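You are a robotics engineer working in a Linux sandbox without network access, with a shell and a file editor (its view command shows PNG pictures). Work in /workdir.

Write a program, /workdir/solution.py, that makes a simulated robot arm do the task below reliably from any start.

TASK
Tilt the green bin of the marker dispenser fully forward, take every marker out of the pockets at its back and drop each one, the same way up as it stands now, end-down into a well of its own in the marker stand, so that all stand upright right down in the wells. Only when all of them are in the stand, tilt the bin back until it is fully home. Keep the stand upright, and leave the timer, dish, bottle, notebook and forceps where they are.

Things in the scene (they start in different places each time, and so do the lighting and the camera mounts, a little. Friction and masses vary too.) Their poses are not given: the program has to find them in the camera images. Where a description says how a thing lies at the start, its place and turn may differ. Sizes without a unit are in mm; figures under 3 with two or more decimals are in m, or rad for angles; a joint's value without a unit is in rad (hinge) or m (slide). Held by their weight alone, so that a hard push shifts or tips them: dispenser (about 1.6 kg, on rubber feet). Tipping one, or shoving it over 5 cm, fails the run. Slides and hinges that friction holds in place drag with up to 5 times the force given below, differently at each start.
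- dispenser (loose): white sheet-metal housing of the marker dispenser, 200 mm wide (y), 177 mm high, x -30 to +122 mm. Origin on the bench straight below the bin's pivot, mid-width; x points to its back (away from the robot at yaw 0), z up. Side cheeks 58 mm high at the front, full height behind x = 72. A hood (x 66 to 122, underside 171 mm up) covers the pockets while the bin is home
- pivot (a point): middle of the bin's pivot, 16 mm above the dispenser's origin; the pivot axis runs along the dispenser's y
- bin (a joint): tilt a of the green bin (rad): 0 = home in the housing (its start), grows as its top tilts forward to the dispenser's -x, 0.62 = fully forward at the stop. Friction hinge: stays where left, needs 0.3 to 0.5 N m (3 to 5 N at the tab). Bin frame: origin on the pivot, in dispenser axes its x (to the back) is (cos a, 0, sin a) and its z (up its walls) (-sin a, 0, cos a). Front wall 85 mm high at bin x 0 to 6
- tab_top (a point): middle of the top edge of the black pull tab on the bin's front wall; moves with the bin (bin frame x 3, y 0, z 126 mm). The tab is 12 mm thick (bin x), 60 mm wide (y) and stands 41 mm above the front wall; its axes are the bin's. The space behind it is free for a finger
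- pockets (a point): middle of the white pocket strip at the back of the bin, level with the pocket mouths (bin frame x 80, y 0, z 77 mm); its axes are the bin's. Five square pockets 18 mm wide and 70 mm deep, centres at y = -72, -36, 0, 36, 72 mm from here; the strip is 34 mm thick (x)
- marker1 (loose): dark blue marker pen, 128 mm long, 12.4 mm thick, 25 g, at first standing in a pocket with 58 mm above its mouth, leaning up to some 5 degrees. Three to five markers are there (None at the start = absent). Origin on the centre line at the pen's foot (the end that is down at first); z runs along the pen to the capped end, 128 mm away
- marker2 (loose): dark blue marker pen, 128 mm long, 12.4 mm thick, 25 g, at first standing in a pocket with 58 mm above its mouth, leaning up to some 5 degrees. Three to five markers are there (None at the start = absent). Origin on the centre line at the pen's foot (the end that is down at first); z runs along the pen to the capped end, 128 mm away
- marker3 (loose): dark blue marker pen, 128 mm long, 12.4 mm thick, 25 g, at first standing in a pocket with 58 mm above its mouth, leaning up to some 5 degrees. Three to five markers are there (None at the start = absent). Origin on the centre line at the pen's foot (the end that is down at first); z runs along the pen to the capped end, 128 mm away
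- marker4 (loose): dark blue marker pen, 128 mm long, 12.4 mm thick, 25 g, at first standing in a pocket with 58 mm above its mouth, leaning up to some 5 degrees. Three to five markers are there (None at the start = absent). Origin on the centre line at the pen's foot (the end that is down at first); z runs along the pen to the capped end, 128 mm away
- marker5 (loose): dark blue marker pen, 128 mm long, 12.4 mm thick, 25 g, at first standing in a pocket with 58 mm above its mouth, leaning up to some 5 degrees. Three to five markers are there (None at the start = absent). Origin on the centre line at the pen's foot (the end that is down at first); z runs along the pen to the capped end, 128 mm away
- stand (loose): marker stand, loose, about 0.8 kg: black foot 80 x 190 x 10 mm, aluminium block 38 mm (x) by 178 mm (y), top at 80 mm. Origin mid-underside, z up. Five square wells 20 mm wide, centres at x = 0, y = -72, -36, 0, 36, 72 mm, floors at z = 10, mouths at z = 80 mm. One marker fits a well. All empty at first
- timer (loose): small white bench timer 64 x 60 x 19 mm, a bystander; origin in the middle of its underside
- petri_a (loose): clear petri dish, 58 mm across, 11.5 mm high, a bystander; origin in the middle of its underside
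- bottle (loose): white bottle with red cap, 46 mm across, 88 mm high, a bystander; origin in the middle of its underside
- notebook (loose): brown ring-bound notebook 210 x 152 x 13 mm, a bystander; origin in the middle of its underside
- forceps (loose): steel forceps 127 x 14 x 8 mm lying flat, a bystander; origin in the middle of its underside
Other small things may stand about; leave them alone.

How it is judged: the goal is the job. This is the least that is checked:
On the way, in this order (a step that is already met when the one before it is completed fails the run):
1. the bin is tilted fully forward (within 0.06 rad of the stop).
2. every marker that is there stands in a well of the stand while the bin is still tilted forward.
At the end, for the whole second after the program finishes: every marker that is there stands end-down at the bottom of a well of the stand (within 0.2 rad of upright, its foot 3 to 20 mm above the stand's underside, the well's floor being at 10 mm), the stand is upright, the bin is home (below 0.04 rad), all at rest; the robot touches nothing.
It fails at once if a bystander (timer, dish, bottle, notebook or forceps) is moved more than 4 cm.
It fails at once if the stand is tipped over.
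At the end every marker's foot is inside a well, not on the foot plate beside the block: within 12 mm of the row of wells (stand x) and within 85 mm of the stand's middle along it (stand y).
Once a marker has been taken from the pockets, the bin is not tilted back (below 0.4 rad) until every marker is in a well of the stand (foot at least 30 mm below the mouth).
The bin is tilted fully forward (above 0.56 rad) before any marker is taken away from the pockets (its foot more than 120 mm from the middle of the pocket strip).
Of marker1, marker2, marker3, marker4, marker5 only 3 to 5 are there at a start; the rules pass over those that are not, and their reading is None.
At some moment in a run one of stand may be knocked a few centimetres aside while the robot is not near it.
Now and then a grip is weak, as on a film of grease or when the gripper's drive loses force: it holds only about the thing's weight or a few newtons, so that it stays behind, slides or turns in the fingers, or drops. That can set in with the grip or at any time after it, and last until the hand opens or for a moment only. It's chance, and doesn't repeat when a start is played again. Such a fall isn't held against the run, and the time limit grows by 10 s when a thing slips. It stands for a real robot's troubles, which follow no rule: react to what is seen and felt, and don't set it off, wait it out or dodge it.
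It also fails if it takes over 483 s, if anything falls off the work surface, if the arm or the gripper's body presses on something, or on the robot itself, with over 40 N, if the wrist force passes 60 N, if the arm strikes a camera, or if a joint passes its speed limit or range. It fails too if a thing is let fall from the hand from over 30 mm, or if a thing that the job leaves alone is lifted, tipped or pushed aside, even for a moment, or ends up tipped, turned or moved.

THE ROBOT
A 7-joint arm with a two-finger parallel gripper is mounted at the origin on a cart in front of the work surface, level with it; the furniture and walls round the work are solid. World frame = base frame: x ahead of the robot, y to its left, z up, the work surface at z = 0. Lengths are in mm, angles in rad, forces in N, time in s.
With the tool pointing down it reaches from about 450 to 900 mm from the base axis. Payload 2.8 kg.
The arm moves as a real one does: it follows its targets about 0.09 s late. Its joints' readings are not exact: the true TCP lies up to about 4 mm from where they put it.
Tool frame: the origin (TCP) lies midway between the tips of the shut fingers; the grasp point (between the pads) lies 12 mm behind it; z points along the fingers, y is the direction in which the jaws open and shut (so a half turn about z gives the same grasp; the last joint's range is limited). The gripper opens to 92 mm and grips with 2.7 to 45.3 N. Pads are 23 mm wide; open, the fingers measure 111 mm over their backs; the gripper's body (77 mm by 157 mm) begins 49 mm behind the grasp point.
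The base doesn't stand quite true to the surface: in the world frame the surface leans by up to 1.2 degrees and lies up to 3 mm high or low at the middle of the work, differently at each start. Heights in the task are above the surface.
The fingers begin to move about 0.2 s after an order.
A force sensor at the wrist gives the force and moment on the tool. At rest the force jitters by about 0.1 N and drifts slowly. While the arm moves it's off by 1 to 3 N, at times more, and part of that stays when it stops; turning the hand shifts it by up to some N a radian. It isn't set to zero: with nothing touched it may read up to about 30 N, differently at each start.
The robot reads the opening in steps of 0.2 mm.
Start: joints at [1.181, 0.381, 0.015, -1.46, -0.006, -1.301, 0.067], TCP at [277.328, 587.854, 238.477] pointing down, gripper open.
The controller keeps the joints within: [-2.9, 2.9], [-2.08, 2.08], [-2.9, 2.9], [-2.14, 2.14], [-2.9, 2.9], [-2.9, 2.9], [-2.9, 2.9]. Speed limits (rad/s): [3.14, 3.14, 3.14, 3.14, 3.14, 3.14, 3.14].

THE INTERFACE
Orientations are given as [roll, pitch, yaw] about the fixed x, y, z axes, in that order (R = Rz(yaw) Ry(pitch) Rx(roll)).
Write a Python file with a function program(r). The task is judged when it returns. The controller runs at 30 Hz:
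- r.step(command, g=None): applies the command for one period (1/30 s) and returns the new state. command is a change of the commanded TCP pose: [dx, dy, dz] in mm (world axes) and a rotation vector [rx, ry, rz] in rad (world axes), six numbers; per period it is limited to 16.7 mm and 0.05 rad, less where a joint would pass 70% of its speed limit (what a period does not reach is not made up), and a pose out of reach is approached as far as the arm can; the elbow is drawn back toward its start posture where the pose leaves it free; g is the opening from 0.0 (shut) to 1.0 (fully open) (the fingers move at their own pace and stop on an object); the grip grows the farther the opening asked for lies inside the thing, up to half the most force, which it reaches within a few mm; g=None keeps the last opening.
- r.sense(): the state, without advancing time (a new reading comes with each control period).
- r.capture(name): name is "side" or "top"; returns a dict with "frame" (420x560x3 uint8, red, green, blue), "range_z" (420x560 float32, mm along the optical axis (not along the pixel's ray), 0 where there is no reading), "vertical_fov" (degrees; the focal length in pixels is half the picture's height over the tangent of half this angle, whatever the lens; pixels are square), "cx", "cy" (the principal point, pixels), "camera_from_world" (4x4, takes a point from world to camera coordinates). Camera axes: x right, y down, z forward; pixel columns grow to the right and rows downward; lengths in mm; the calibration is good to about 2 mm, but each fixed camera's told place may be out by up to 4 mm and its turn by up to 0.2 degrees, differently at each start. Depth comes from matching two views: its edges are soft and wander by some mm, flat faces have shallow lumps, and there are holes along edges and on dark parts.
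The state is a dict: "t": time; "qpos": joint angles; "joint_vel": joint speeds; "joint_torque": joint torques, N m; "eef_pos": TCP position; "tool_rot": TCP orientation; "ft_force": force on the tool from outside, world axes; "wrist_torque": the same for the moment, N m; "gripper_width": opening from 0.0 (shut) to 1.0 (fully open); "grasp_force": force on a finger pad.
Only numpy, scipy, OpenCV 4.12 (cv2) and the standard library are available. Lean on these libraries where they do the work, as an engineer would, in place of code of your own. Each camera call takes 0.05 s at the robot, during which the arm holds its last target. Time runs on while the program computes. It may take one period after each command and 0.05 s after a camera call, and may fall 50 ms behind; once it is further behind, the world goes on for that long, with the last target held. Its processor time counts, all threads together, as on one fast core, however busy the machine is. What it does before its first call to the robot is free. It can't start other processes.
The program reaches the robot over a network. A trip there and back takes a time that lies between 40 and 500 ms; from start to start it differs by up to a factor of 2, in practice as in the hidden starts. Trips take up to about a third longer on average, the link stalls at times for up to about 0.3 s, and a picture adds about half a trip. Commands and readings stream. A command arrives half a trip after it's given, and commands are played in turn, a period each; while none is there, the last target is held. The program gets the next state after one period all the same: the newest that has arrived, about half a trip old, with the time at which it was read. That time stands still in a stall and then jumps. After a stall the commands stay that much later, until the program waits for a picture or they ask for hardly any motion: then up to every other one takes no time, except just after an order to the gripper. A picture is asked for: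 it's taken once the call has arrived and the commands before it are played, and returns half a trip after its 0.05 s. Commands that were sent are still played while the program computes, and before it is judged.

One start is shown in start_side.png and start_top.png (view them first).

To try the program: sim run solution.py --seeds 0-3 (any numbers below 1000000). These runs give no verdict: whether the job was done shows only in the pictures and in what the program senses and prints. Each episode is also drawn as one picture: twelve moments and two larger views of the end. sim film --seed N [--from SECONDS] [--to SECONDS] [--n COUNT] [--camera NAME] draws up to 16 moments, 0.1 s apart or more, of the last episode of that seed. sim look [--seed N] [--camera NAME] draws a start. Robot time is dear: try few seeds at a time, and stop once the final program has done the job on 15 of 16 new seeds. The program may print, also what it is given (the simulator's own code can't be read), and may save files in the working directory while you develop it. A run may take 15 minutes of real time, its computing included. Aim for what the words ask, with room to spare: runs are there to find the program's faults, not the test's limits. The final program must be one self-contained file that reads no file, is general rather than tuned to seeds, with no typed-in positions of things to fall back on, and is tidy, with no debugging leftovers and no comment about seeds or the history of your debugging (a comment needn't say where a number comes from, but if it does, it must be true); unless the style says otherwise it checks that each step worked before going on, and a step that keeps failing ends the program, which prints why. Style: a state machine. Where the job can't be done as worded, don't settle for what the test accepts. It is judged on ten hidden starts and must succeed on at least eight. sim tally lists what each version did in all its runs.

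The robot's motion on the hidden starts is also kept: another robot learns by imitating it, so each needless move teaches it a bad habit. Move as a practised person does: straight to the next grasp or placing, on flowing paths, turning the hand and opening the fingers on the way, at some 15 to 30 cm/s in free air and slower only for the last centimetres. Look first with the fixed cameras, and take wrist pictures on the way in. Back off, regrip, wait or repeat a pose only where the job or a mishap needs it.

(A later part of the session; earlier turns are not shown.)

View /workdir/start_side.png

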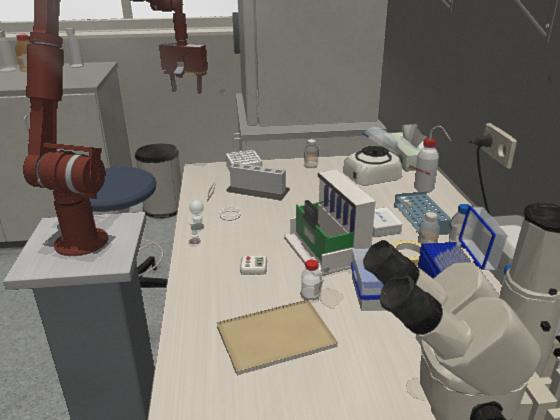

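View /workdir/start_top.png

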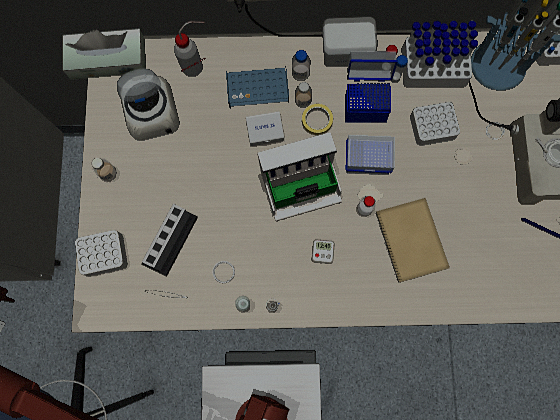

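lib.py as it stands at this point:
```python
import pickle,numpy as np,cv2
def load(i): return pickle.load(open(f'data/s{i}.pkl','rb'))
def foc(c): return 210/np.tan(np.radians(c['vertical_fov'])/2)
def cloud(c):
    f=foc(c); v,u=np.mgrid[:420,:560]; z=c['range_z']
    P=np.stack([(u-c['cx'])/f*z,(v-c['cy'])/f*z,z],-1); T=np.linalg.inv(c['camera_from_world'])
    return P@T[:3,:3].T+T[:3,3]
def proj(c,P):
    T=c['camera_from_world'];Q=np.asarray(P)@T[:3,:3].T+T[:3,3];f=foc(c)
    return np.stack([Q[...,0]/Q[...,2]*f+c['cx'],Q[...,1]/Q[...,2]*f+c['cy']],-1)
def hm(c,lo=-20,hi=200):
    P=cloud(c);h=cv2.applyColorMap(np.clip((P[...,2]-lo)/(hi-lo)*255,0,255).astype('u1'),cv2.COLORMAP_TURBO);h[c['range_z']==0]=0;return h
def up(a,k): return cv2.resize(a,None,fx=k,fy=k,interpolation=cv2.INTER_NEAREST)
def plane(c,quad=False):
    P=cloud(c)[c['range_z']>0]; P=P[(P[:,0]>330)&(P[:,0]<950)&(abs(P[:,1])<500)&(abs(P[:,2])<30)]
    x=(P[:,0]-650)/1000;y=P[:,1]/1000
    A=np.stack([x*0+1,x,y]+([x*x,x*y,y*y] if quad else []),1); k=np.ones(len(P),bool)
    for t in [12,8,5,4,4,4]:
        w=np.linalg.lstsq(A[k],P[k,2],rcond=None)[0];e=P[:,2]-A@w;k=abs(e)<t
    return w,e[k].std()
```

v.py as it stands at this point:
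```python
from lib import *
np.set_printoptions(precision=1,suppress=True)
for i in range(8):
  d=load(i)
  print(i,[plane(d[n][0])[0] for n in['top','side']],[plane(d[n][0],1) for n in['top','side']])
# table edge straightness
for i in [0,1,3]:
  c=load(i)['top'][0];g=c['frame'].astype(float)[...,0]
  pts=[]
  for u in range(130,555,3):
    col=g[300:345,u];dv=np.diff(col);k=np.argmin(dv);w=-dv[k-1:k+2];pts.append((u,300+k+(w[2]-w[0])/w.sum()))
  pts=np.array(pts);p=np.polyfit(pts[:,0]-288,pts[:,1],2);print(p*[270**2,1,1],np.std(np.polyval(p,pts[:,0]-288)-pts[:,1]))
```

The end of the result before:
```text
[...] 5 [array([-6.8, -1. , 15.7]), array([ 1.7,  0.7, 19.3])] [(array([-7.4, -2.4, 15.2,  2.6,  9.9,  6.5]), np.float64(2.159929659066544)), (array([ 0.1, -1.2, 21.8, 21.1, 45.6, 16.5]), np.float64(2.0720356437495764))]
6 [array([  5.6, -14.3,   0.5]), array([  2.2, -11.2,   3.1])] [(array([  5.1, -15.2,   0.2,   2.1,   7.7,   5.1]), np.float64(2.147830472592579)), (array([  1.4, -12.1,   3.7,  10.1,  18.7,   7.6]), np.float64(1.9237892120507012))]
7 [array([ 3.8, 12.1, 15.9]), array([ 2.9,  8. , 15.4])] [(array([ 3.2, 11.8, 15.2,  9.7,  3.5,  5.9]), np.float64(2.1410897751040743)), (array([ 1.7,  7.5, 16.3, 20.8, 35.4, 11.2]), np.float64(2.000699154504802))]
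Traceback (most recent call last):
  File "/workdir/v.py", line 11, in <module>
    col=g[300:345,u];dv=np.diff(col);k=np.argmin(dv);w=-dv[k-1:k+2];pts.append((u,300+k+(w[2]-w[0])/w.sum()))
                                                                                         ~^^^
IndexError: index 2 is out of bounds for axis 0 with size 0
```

```bash
cd /workdir; cat > v.py <<'E'
from lib import *
np.set_printoptions(precision=2,suppress=True)
def fit(pts,c0,h):
  pts=np.array(pts);k=np.ones(len(pts),bool)
  for t in[5,2,1,.7]:
    p=np.polyfit((pts[k,0]-c0)/h,pts[k,1],2);e=np.polyval(p,(pts[:,0]-c0)/h)-pts[:,1];k=abs(e)<t
  return p,e[k].std(),k.mean()
for i in range(8):
  c=load(i)['top'][0];g=c['frame'].astype(float)[...,0]
  pts=[]
  for u in range(130,555,1):
    col=g[312:350,u];dv=np.diff(col);k=np.argmin(dv[1:-1])+1;w=np.maximum(-dv[k-1:k+2],0);pts.append((u,312+k+(w[2]-w[0])/w.sum()))
  print(fit(pts,340,210),end=' ')
  c=load(i)['side'][0];g=c['frame'].astype(float)[...,0];pts=[]
  for v in range(175,415):
    col=g[v,140:200];dv=np.diff(col);k=np.argmax(dv[1:-1])+1;w=np.maximum(dv[k-1:k+2],0);pts.append((v,140+k+(w[2]-w[0])/w.sum()))
  print(fit(pts,295,120))
d=load(0);s=d['side'][0]
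cv2.imwrite('pics/a.png',np.hstack([up(s['frame'][0:130,130:260,::-1],6),up(hm(s,200,500)[0:130,130:260],6)]))
E
python3 v.py
```

View /workdir/pics/a.png

```text
(array([  0.02,   0.  , 327.97]), np.float64(0.03664099968100987), np.float64(0.9976470588235294)) (array([  8.42, -14.78, 167.58]), np.float64(0.41135088786649493), np.float64(0.10833333333333334))
(array([  0.03,  -3.94, 317.25]), np.float64(0.18291811413856884), np.float64(0.8705882352941177)) (array([  0.09, -17.34, 173.25]), np.float64(0.2869541076970463), np.float64(0.6958333333333333))
(array([  0.03,  -5.08, 318.73]), np.float64(0.15396484257523121), np.float64(0.8611764705882353)) (array([ 14.57, -14.58, 158.2 ]), np.float64(0.30106044986328484), np.float64(0.07083333333333333))
(array([ -0.02,   3.3 , 321.87]), np.float64(0.16940549108142683), np.float64(0.8541176470588235)) (array([ -0.29, -18.89, 168.02]), np.float64(0.21088248481372016), np.float64(0.8166666666666667))
(array([ -0.02, -13.65, 330.08]), np.float64(0.17977029521292237), np.float64(0.9952941176470588)) (array([ -0.27, -18.9 , 164.64]), np.float64(0.19222732895169348), np.float64(0.975))
(array([  0.05,  -6.74, 323.28]), np.float64(0.18697885449660184), np.float64(0.9788235294117648)) (array([ -0.29, -20.06, 173.68]), np.float64(0.19526771915581762), np.float64(0.8791666666666667))
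(array([  1.13,  10.26, 321.75]), np.float64(0.24623089736853176), np.float64(0.6705882352941176)) (array([ -0.29, -16.86, 173.82]), np.float64(0.21808866059498033), np.float64(0.8666666666666667))
(array([  0.01,  -3.79, 319.71]), np.float64(0.17317585139898153), np.float64(0.9105882352941177)) (array([ 16.23, -19.37, 158.54]), np.float64(0.3292256015788681), np.float64(0.08333333333333333))
```

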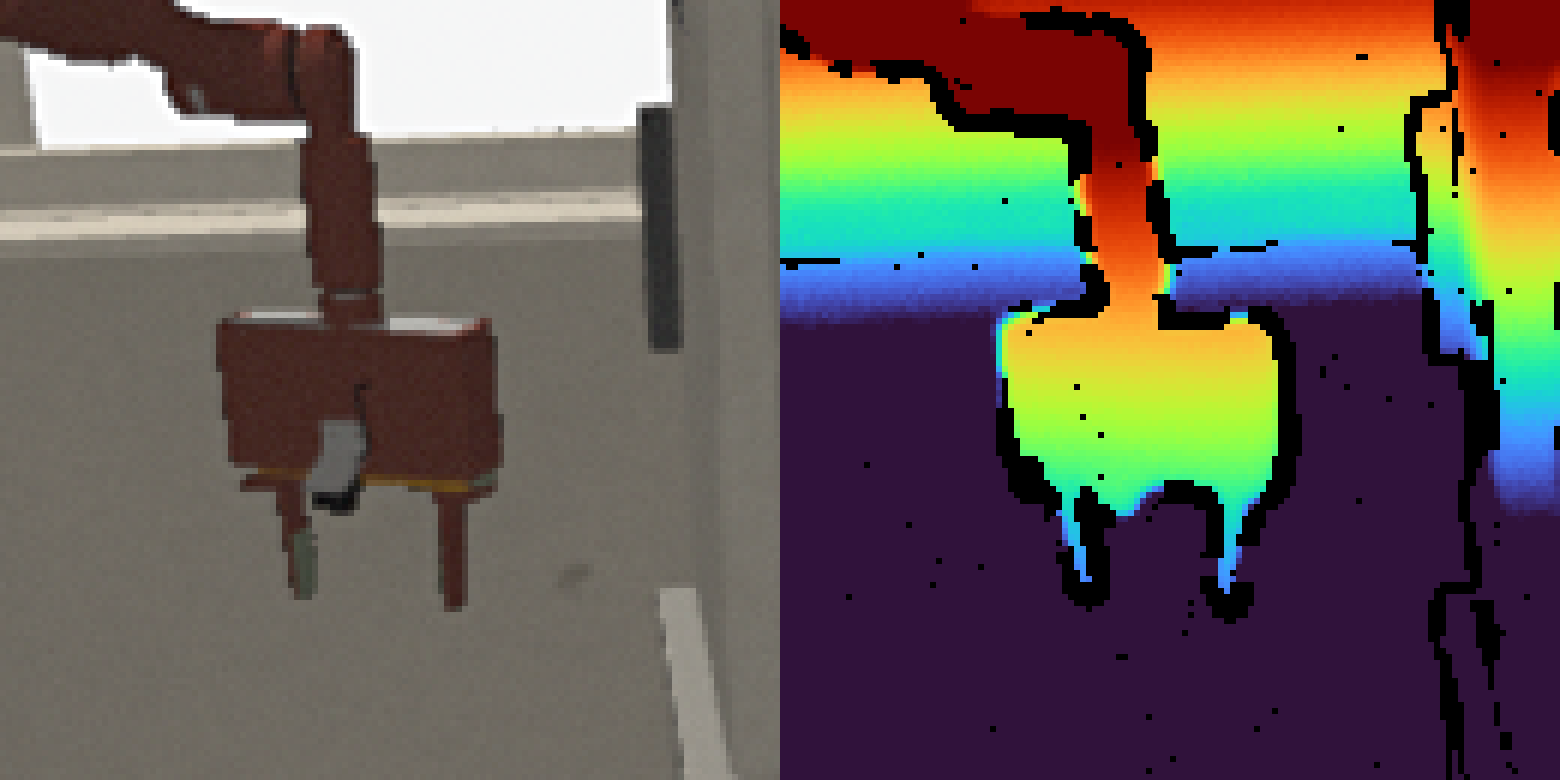

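```bash
cd /workdir; cat > explore.py <<'E'
import numpy as np, cv2, pickle, os
from scipy.spatial.transform import Rotation as Rot
def foc(c): return 210/np.tan(np.radians(c['vertical_fov'])/2)
def cloud(c):
    f=foc(c); v,u=np.mgrid[:420,:560]; z=c['range_z']
    P=np.stack([(u-c['cx'])/f*z,(v-c['cy'])/f*z,z],-1); T=np.linalg.inv(c['camera_from_world'])
    return P@T[:3,:3].T+T[:3,3]
def coarse(c):
    Q=cloud(c);ok=c['range_z']>0;P=Q[ok]; P=P[(P[:,0]>330)&(P[:,0]<950)&(abs(P[:,1])<500)&(abs(P[:,2])<30)][::5]
    A=np.c_[np.ones(len(P)),P[:,:2]];k=np.ones(len(P),bool)
    for t in [12,8,5,4,4]:
        w=np.linalg.lstsq(A[k],P[k,2],rcond=None)[0];k=abs(P[:,2]-A@w)<t
    h=Q[...,2]-w[0]-Q[...,:2]@w[1:]
    res=[]
    for H,a,b in[(177,56,200),(80,38,178)]:
        m=cv2.morphologyEx((ok&(abs(h-H)<10)).astype('u1'),cv2.MORPH_CLOSE,np.ones((3,3)))
        n,l,st,_=cv2.connectedComponentsWithStats(m);best=None
        for i in range(1,n):
            if st[i,4]<200: continue
            p=Q[(l==i)&ok&(abs(h-H)<10)][:,:2].astype('f4');(cx,cy),(s,t),an=cv2.minAreaRect(p)
            an=np.radians(an)
            if s>t: s,t,an=t,s,an+np.pi/2
            e=abs(s-a)+abs(t-b)
            if best is None or e<best[0]: best=(e,cx,cy,(an+np.pi/2)%np.pi-np.pi/2)
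        res.append(best)
    e,x,y,a=res[0]
    return w,np.array([x-94*np.cos(a),y-94*np.sin(a),a]),np.array(res[1][1:]),(e,res[1][0])
def Rz(a): return Rot.from_euler('z',a).as_matrix()
def Ry(a): return Rot.from_euler('y',a).as_matrix()
DOWN=np.diag([1.,-1,-1])
def program(r):
    s=r.sense();log=[];pics=[]
    st={'p':s['eef_pos'].copy(),'R':Rot.from_euler('xyz',s['tool_rot']).as_matrix(),'g':1.}
    def step(p,R):
        s=r.step(np.r_[p-st['p'],Rot.from_matrix(R@st['R'].T).as_rotvec()],st['g']);st['p']=p;st['R']=R;log.append((dict(s),p,R,st['g']))
    def go(p,R,v=200):
        p0,R0=st['p'],st['R'];w=Rot.from_matrix(R@R0.T).as_rotvec()
        n=int(30*max(np.linalg.norm(p-p0)/v,np.linalg.norm(w)/.9,.3))
        for i in range(1,n+1):
            u=.5-.5*np.cos(np.pi*i/n);step(p0+(p-p0)*u,Rot.from_rotvec(w*u).as_matrix()@R0)
    def wait(n):
        for i in range(n): step(st['p'],st['R'])
    def snap(tag):
        wait(8);d={'tag':tag,'top':r.capture('top'),'side':r.capture('side'),'s':r.sense(),'i':len(log)};pics.append(d)
        print(tag,round(d['s']['t'],2),(d['s']['eef_pos']-st['p']).round(2),d['s']['ft_force'].round(1),d['s']['gripper_width']*92,d['s']['grasp_force'])
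    snap('start')
    w,D,S,e=coarse(pics[0]['top']);print(w,D,S,e)
    w[0]-=(w[0]+w[1]*650)*.7
    zt=lambda p:w[0]+w[1:]@p[:2]
    RD=Rz(D[2]);o=np.r_[D[:2],zt(D)+16]
    B=lambda a,p:o+RD@Ry(-a)@np.array(p,float)
    tool=lambda t:RD@Ry(-t)@Rz(np.pi/2)@DOWN
    st['g']=46/92
    go(B(0,[-30,0,200]),tool(.3));snap('pre')
    go(B(0,[-3,0,140]),tool(.3));go(B(0,[3,0,104]),tool(.3),60);snap('tab')
    for i in range(1,61):
        a=.64*i/60;step(B(a,[3-17*min(1,i/10),0,104]),tool(.3+.32*i/60))
    snap('open')
    go(B(.62,[0,0,160]),tool(.62));go(B(.62,[80,0,160]),tool(.62));snap('above')
    go(B(.62,[80,0,100]),tool(.62),80);st['g']=0;wait(25);snap('grip')
    go(B(.62,[80,0,190]),tool(.62),100);snap('out')
    wl=np.r_[S[:2],zt(S)]
    go(st['p']+[0,0,50],tool(.62))
    for yaw in [np.pi/2,np.pi/4,0,-np.pi/2]:
        go(wl+[0,0,270],Rz(yaw)@DOWN);snap('yaw')
    go(wl+[0,0,200],Rz(0)@DOWN);snap('hover')
    go(wl+[0,0,165],Rz(0)@DOWN,20);snap('in')
    pickle.dump((pics,log),open('data/ex_%d_%d.pkl'%tuple(D[:2]),'wb'))
E
python3 -c "
from lib import *;from explore import coarse
np.set_printoptions(precision=2,suppress=True)
for i in range(8): print(coarse(load(i)['top'][0]))"; sim run explore.py --seeds 0
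```

```text
(array([ 6.87, -0.  ,  0.01]), array([504.23, -53.24,  -0.38]), array([504.94, 247.91,   1.48]), (9.141845703125, 0.24106597900390625))
(array([ 6.68, -0.02,  0.  ]), array([524.95, 120.83,   0.2 ]), array([ 670.41, -140.97,   -1.32]), (3.4636001586914062, 1.4105758666992188))
(array([2.22, 0.  , 0.01]), array([ 497.75, -147.23,   -0.28]), array([506.57, 143.12,  -1.54]), (6.6280517578125, 3.0177268981933594))
(array([-8.84,  0.02,  0.  ]), array([489.3 , 146.96,   0.16]), array([622.55, -67.2 ,  -0.76]), (4.6813507080078125, 5.387966156005859))
(array([ 9.64, -0.01, -0.  ]), array([570.05,  16.95,  -0.41]), array([567.93, 319.97,  -0.64]), (4.828166961669922, 2.7441329956054688))
(array([-5.74, -0.  ,  0.02]), array([597.69, 133.51,  -0.12]), array([639.87, -81.27,   1.51]), (1.9788475036621094, 4.555080413818359))
(array([14.75, -0.01,  0.  ]), array([582.3 , -93.72,  -0.06]), array([640.19, 178.52,  -0.55]), (7.778358459472656, 2.270111083984375))
(array([-4.18,  0.01,  0.02]), array([514.4 , 213.7 ,  -0.01]), array([ 507.06, -109.08,   -0.33]), (1.5472412109375, 5.209583282470703))
seed 0: ran (39.88 s, 0.12 s of it while the program computed)
  peaks (forces smoothed over 0.04 s; joint_speed as a share of its limit): {'wrist_N': 20.01, 'joint_speed': 0.71}
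  printed:
    start 1.31 [-0.01  0.04  0.03] [  3.2   6.2 -10.3] 91.95077527844508 0.0
    [ 7.29447306e+00 -2.05968000e-03  9.66623931e-03] [ 5.03219056e+02 -5.18284707e+01 -4.00432236e-01] [504.34872437 247.9733429    1.4726619 ] (11.380355834960938, 6.246189117431641)
    pre 6.19 [ 2.85 -1.07  0.15] [  3.2   6.3 -11. ] 46.05424765232583 0.0
    tab 8.6 [ 2.76 -2.3   0.18] [  3.2   6.5 -10.3] 46.05424765232583 0.0
    open 12.15 [53.15 -2.38 20.05] [  3.5   6.3 -10.8] 46.05424765232583 0.0
    above 14.39 [53.28 -2.08 20.23] [  3.2   6.3 -10.7] 46.05424765232583 0.0
    grip 17.52 [54.87 -3.9  22.15] [ 6.6  2.1 -9.2] 30.913125136492685 21.467503474268597
    out 19.92 [53.32 -2.16 20.55] [  3.2   6.3 -26.9] 17.191482856518892 22.010536285425815
    yaw 23.17 [53.54 -2.44 20.59] [  2.6   6.3 -10.4] 0.47316007861978593 0.0
    yaw 25.73 [53.35 -2.3  20.33] [  3.6   6.2 -10.3] 0.47316007861978593 0.0
    yaw 28.31 [53.35 -2.31 20.33] [  4.4   5.3 -10.4] 0.47316007861978593 0.0
    yaw 31.73 [53.32 -2.28 20.32] [  3.4   3.2 -10.4] 0.47316007861978593 0.0
    hover 35.04 [53.33 -2.26 20.21] [  4.6   5.4 -10.1] 0.47316007861978593 0.0
    in 38.28 [53.34 -2.27 19.73] [  4.7   5.  -10.4] 0.47316007861978593 0.0
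seed 0 drawn, picture: /workdir/pics/film_9_0.png
1 run
```

```bash
cd /workdir; cat > v.py <<'E'
from lib import *
import glob
from scipy.spatial.transform import Rotation as Rot
from scipy.optimize import least_squares
np.set_printoptions(precision=2,suppress=True,linewidth=200)
pics,log=pickle.load(open(glob.glob('data/ex_*')[0],'rb'))
for s,p,R,g in log[:420:8]: print(round(s['t'],2),s['qpos'],s['eef_pos'],p,s['tool_rot'])
def fk(q,x,sg):
    R=np.eye(3);p=np.zeros(3)
    for i in range(7):
        p=p+R@x[3*i:3*i+3];R=R@Rot.from_euler('zy'[i%2],q[i]*sg[i]).as_matrix()
    return p+R@x[21:24],R
import itertools
S=[l[0] for l in log[::25]]
for sg in itertools.product([1,-1],repeat=6):
    sg=(1,)+sg
    M=[fk(s['qpos'],np.zeros(24),sg)[1].T@Rot.from_euler('xyz',s['tool_rot']).as_matrix() for s in S]
    if np.std(M,0).max()<.01:
        print(sg,np.mean(M,0),np.std(M,0).max())
        o=least_squares(lambda x:np.r_[np.concatenate([fk(s['qpos'],x,sg)[0]-s['eef_pos'] for s in S]),x*1e-4],np.zeros(24));print(o.x.reshape(-1,3),np.abs(o.fun).max())
E
python3 v.py
```

View /workdir/pics/film_9_0.png

```text
0.0 [ 1.18  0.38  0.02 -1.46 -0.   -1.3   0.07] [274.53 590.04 238.25] [274.53 590.04 238.25] [-3.14 -0.    1.13]
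1.39 [ 1.18  0.38  0.02 -1.46 -0.   -1.3   0.07] [274.53 590.11 238.31] [274.58 589.88 238.24] [-3.14 -0.    1.13]
1.66 [ 1.18  0.38  0.02 -1.46 -0.   -1.3   0.07] [274.52 590.09 238.29] [278.6  577.28 237.83] [-3.14 -0.    1.13]
1.93 [ 1.18  0.38  0.02 -1.46 -0.   -1.3   0.07] [274.73 589.92 239.25] [288.8  545.3  236.78] [-3.14 -0.    1.13]
2.21 [ 1.18  0.36  0.01 -1.49 -0.01 -1.29  0.05] [281.46 573.81 238.62] [304.54 495.98 235.16] [ 3.14 -0.    1.13]
2.45 [ 1.17  0.32 -0.01 -1.55 -0.02 -1.27  0.03] [291.52 543.37 237.24] [324.79 432.5  233.08] [ 3.12 -0.    1.13]
2.73 [ 1.15  0.25 -0.05 -1.64 -0.04 -1.24 -0.02] [308.01 492.24 235.76] [348.27 358.92 230.67] [ 3.1  -0.    1.13]
3.01 [ 1.12  0.17 -0.1  -1.75 -0.07 -1.21 -0.1 ] [329.81 424.21 233.74] [373.46 279.95 228.08] [ 3.06 -0.    1.14]
3.27 [ 1.07  0.09 -0.15 -1.86 -0.11 -1.17 -0.18] [353.51 349.92 231.48] [398.76 200.67 225.48] [ 3.03 -0.    1.14]
3.55 [ 1.02  0.01 -0.22 -1.95 -0.16 -1.14 -0.29] [378.51 267.08 228.81] [422.54 126.15 223.04] [2.99 0.   1.15]
3.81 [ 0.96 -0.04 -0.3  -2.01 -0.2  -1.09 -0.41] [402.89 190.15 226.26] [443.27  61.16 220.91] [2.95 0.   1.15]
4.08 [ 0.89 -0.07 -0.39 -2.05 -0.24 -1.04 -0.54] [427.36 111.32 223.53] [459.63   9.89 219.23] [2.92 0.   1.15]
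4.35 [ 0.83 -0.08 -0.48 -2.05 -0.26 -0.99 -0.68] [446.87  47.7  221.83] [470.57 -24.4  218.1 ] [ 2.89 -0.    1.15]
4.62 [ 0.78 -0.06 -0.55 -2.05 -0.25 -0.94 -0.8 ] [460.05  -2.63 218.29] [475.39 -39.5  217.61] [2.86 0.   1.16]
4.85 [ 0.75 -0.04 -0.59 -2.04 -0.23 -0.9  -0.88] [469.08 -31.53 217.27] [475.59 -40.13 217.59] [2.85 0.   1.16]
6.38 [ 0.73 -0.03 -0.61 -2.03 -0.22 -0.88 -0.93] [478.41 -41.19 217.72] [494.24 -48.03 172.59] [2.84 0.   1.17]
6.65 [ 0.73 -0.02 -0.61 -2.03 -0.21 -0.88 -0.93] [479.35 -40.89 217.1 ] [501.44 -51.08 151.16] [2.84 0.   1.17]
6.92 [ 0.67  0.12 -0.61 -2.04 -0.1  -0.74 -1.04] [502.75 -47.78 166.55] [504.99 -52.58 128.02] [2.84 0.   1.17]
7.17 [ 0.65  0.15 -0.61 -2.05 -0.07 -0.7  -1.07] [506.2  -51.51 150.71] [505.98 -53.   121.59] [ 2.84 -0.    1.17]
8.7 [ 0.61  0.21 -0.6  -2.07 -0.02 -0.63 -1.11] [508.72 -55.29 121.75] [498.22 -49.71 121.47] [2.84 0.   1.17]
8.97 [ 0.61  0.21 -0.6  -2.07 -0.02 -0.63 -1.11] [508.74 -55.27 121.77] [479.2  -41.66 119.23] [2.84 0.   1.17]
9.23 [ 0.68  0.19 -0.64 -2.11 -0.07 -0.6  -1.05] [496.87 -51.35 120.16] [471.31 -38.32 116.64] [2.82 0.   1.16]
9.45 [ 0.98  0.24 -0.92 -2.13  0.02 -0.54 -1.08] [486.22 -46.34 121.01] [463.65 -35.08 113.33] [ 2.77 -0.    1.17]
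9.74 [ 1.23  0.46 -1.23 -2.13  0.47 -0.51 -1.42] [479.06 -43.5  119.66] [456.28 -31.96 109.32] [2.72 0.   1.17]
10.03 [ 1.27  0.81 -1.47 -2.12  1.09 -0.68 -1.93] [472.2  -41.8  118.86] [449.26 -28.99 104.64] [2.68 0.01 1.16]
10.26 [ 1.19  1.17 -1.64 -2.13  1.44 -0.99 -2.16] [471.33 -42.62 117.75] [442.62 -26.18  99.33] [2.66 0.02 1.15]
10.56 [ 1.2   1.2  -1.64 -2.13  1.47 -0.99 -2.16] [473.22 -41.5  116.87] [436.42 -23.55  93.42] [2.64 0.02 1.14]
10.82 [ 1.23  1.2  -1.63 -2.14  1.49 -0.95 -2.14] [480.27 -31.54 113.54] [435.68 -23.24  92.65] [2.62 0.02 1.15]
12.39 [ 1.26  1.19 -1.61 -2.14  1.5  -0.9  -2.12] [488.85 -25.6  112.71] [419.72 -16.48 141.36] [2.58 0.02 1.15]
12.66 [ 1.26  1.19 -1.62 -2.14  1.49 -0.9  -2.12] [486.63 -26.85 115.61] [447.59 -28.28 171.05] [2.58 0.02 1.14]
12.93 [ 1.31  1.18 -1.74 -2.12  1.39 -0.98 -2.05] [471.83 -19.48 165.06] [477.57 -40.97 194.29] [2.58 0.02 1.14]
14.45 [ 1.17  1.1  -1.73 -1.95  1.3  -1.01 -2.03] [530.85 -43.15 214.53] [478.22 -41.25 193.3 ] [2.58 0.02 1.15]
14.72 [ 1.17  1.1  -1.73 -1.95  1.3  -1.01 -2.03] [530.96 -43.31 214.64] [491.33 -46.8  173.35] [2.58 0.02 1.15]
15.0 [ 1.17  1.09 -1.72 -1.95  1.29 -1.   -2.03] [533.8  -44.46 210.41] [507.12 -53.48 149.33] [2.58 0.02 1.15]
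15.27 [ 1.13  1.08 -1.65 -1.95  1.31 -0.94 -2.04] [548.21 -50.7  187.96] [509.67 -54.56 145.46] [2.58 0.02 1.15]
15.53 [ 1.1   1.06 -1.58 -1.94  1.32 -0.89 -2.05] [561.33 -57.85 167.85] [509.67 -54.56 145.46] [2.58 0.02 1.14]
15.78 [ 1.1   1.04 -1.56 -1.94  1.3  -0.86 -2.04] [563.09 -58.   165.91] [509.67 -54.56 145.46] [2.58 0.02 1.14]
16.04 [ 1.11  1.02 -1.55 -1.94  1.28 -0.83 -2.03] [564.68 -58.62 167.71] [509.67 -54.56 145.46] [2.57 0.02 1.14]
17.62 [ 1.12  0.96 -1.52 -1.94  1.22 -0.78 -1.99] [564.56 -58.47 167.63] [508.11 -53.9  147.84] [2.58 0.02 1.14]
17.85 [ 1.12  0.96 -1.52 -1.94  1.22 -0.78 -1.99] [564.56 -58.47 167.61] [491.36 -46.81 173.32] [2.58 0.02 1.14]
18.14 [ 1.13  0.95 -1.52 -1.94  1.19 -0.79 -1.97] [559.06 -53.22 167.97] [469.63 -37.61 206.37] [2.59 0.02 1.15]
18.39 [ 1.21  0.94 -1.58 -1.96  1.14 -0.83 -1.93] [537.37 -42.73 189.69] [461.52 -34.18 218.71] [2.6  0.02 1.15]
19.94 [ 1.31  0.91 -1.7  -1.96  1.04 -0.88 -1.85] [514.84 -36.29 239.22] [461.52 -34.18 220.22] [2.58 0.02 1.15]
20.2 [ 1.31  0.91 -1.7  -1.96  1.04 -0.88 -1.85] [514.87 -36.12 239.03] [461.52 -34.18 268.71] [2.58 0.02 1.15]
20.48 [ 1.31  0.9  -1.7  -1.95  1.03 -0.89 -1.84] [514.73 -35.82 245.16] [465.24  -9.66 269.21] [2.59 0.02 1.15]
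20.74 [ 1.34  0.87 -1.76 -1.89  0.95 -0.95 -1.79] [516.68 -34.79 289.3 ] [475.11  55.36 270.54] [2.58 0.02 1.15]
21.02 [ 1.36  0.83 -1.72 -1.84  0.86 -1.   -1.72] [518.31 -10.35 290.29] [487.7  138.29 272.24] [2.65 0.04 1.19]
21.28 [ 1.36  0.77 -1.6  -1.71  0.74 -1.14 -1.62] [529.97  61.   291.56] [498.63 210.31 273.71] [2.79 0.05 1.29]
21.55 [ 1.28  0.71 -1.39 -1.52  0.63 -1.31 -1.54] [546.78 144.65 299.6 ] [504.11 246.4  274.45] [2.96 0.06 1.42]
21.79 [ 1.17  0.68 -1.2  -1.37  0.58 -1.46 -1.49] [556.81 208.31 301.1 ] [504.35 247.97 274.48] [3.1  0.04 1.51]
23.38 [ 1.05  0.61 -0.93 -1.3   0.46 -1.52 -1.4 ] [557.8  245.54 295.02] [504.35 247.97 274.48] [-3.08  0.03  1.56]
23.63 [ 1.05  0.61 -0.92 -1.3   0.46 -1.52 -1.39] [557.45 245.89 294.29] [504.35 247.97 274.48] [-3.08  0.03  1.56]
23.89 [ 1.03  0.59 -0.88 -1.3   0.44 -1.52 -1.25] [557.45 245.96 294.11] [504.35 247.97 274.48] [-3.08  0.03  1.42]
(1, 1, 1, -1, 1, -1, 1) [[-1. -0.  0.]
 [ 0. -1.  0.]
 [ 0.  0.  1.]] 2.701991112827766e-16
[[  0.     0.   105.27]
 [ -0.    33.54 105.27]
 [ -0.    33.55 243.83]
 [  0.   -33.94 243.83]
 [ -0.   -33.94 241.92]
 [  0.   -19.99 241.92]
 [ -0.   -19.99 147.68]
 [  0.     0.   147.68]] 0.024383499354394447
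```

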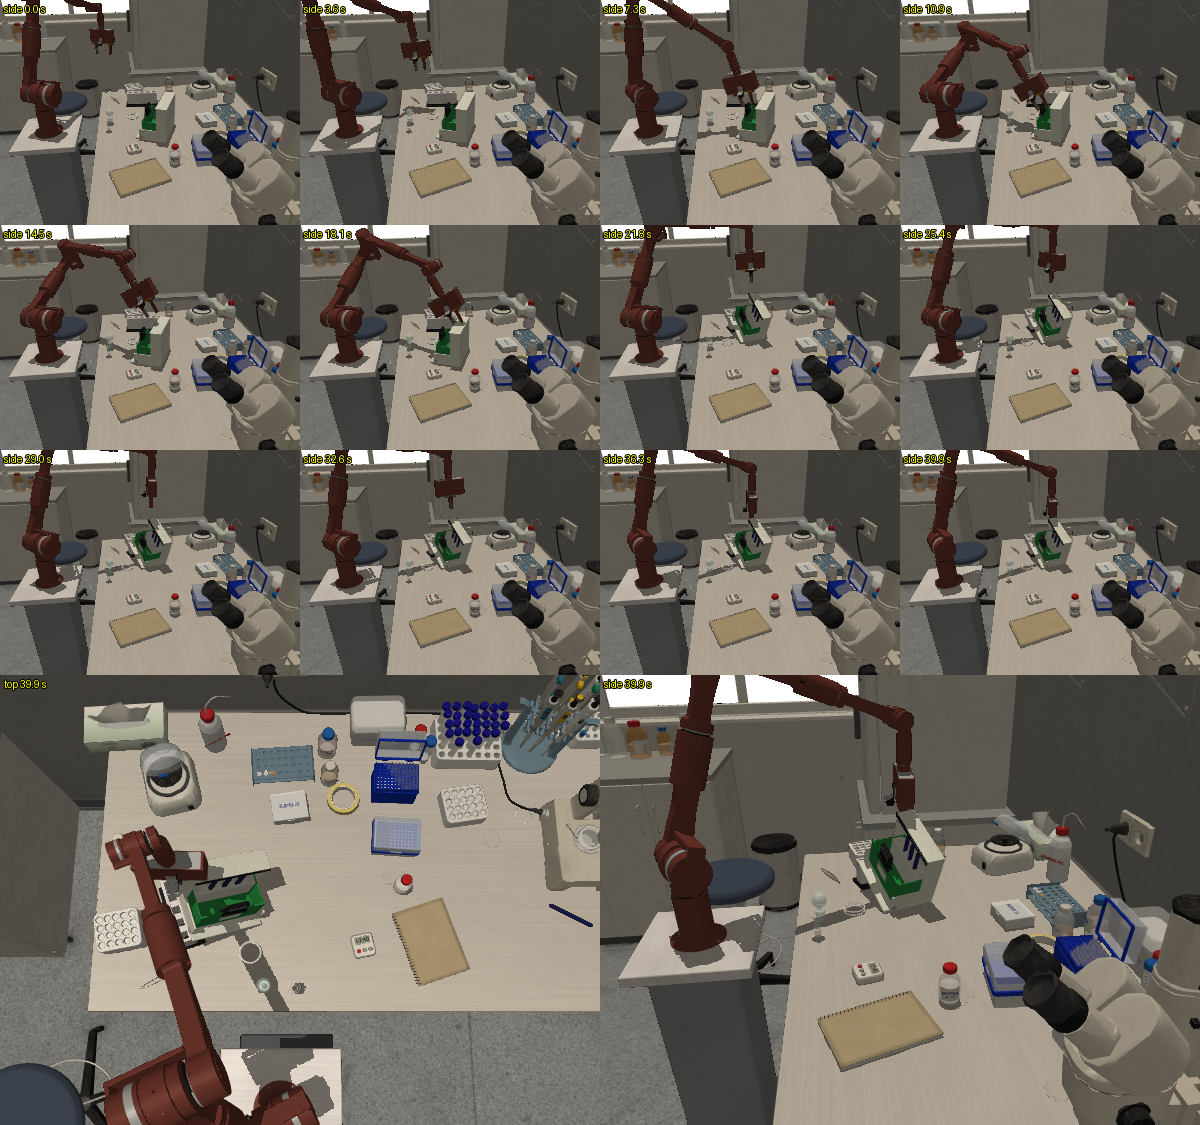

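```bash
cd /workdir; cat > v.py <<'E'
from lib import *
import glob
from scipy.spatial.transform import Rotation as Rot
pics,log=pickle.load(open(glob.glob('data/ex_*')[0],'rb'))
rows=[]
for n in['side','top']:
  row=[]
  for k in [1,3,7,8,9,10]:
    d=pics[k];s=d['s'];R=Rot.from_euler('xyz',s['tool_rot']).as_matrix();c=d[n]
    u,v=proj(c,s['eef_pos']-R[:,2]*90).astype(int)
    im=cv2.copyMakeBorder(c['frame'][...,::-1],60,60,60,60,0)[v+10:v+110,u+10:u+110]
    row.append(cv2.convertScaleAbs(up(im,6),alpha=1.4))
  cv2.imwrite(f'pics/{n}.png',np.vstack([np.hstack(row[:3]),np.hstack(row[3:])]))
E
python3 v.py
```

View /workdir/pics/side.png

View /workdir/pics/top.png

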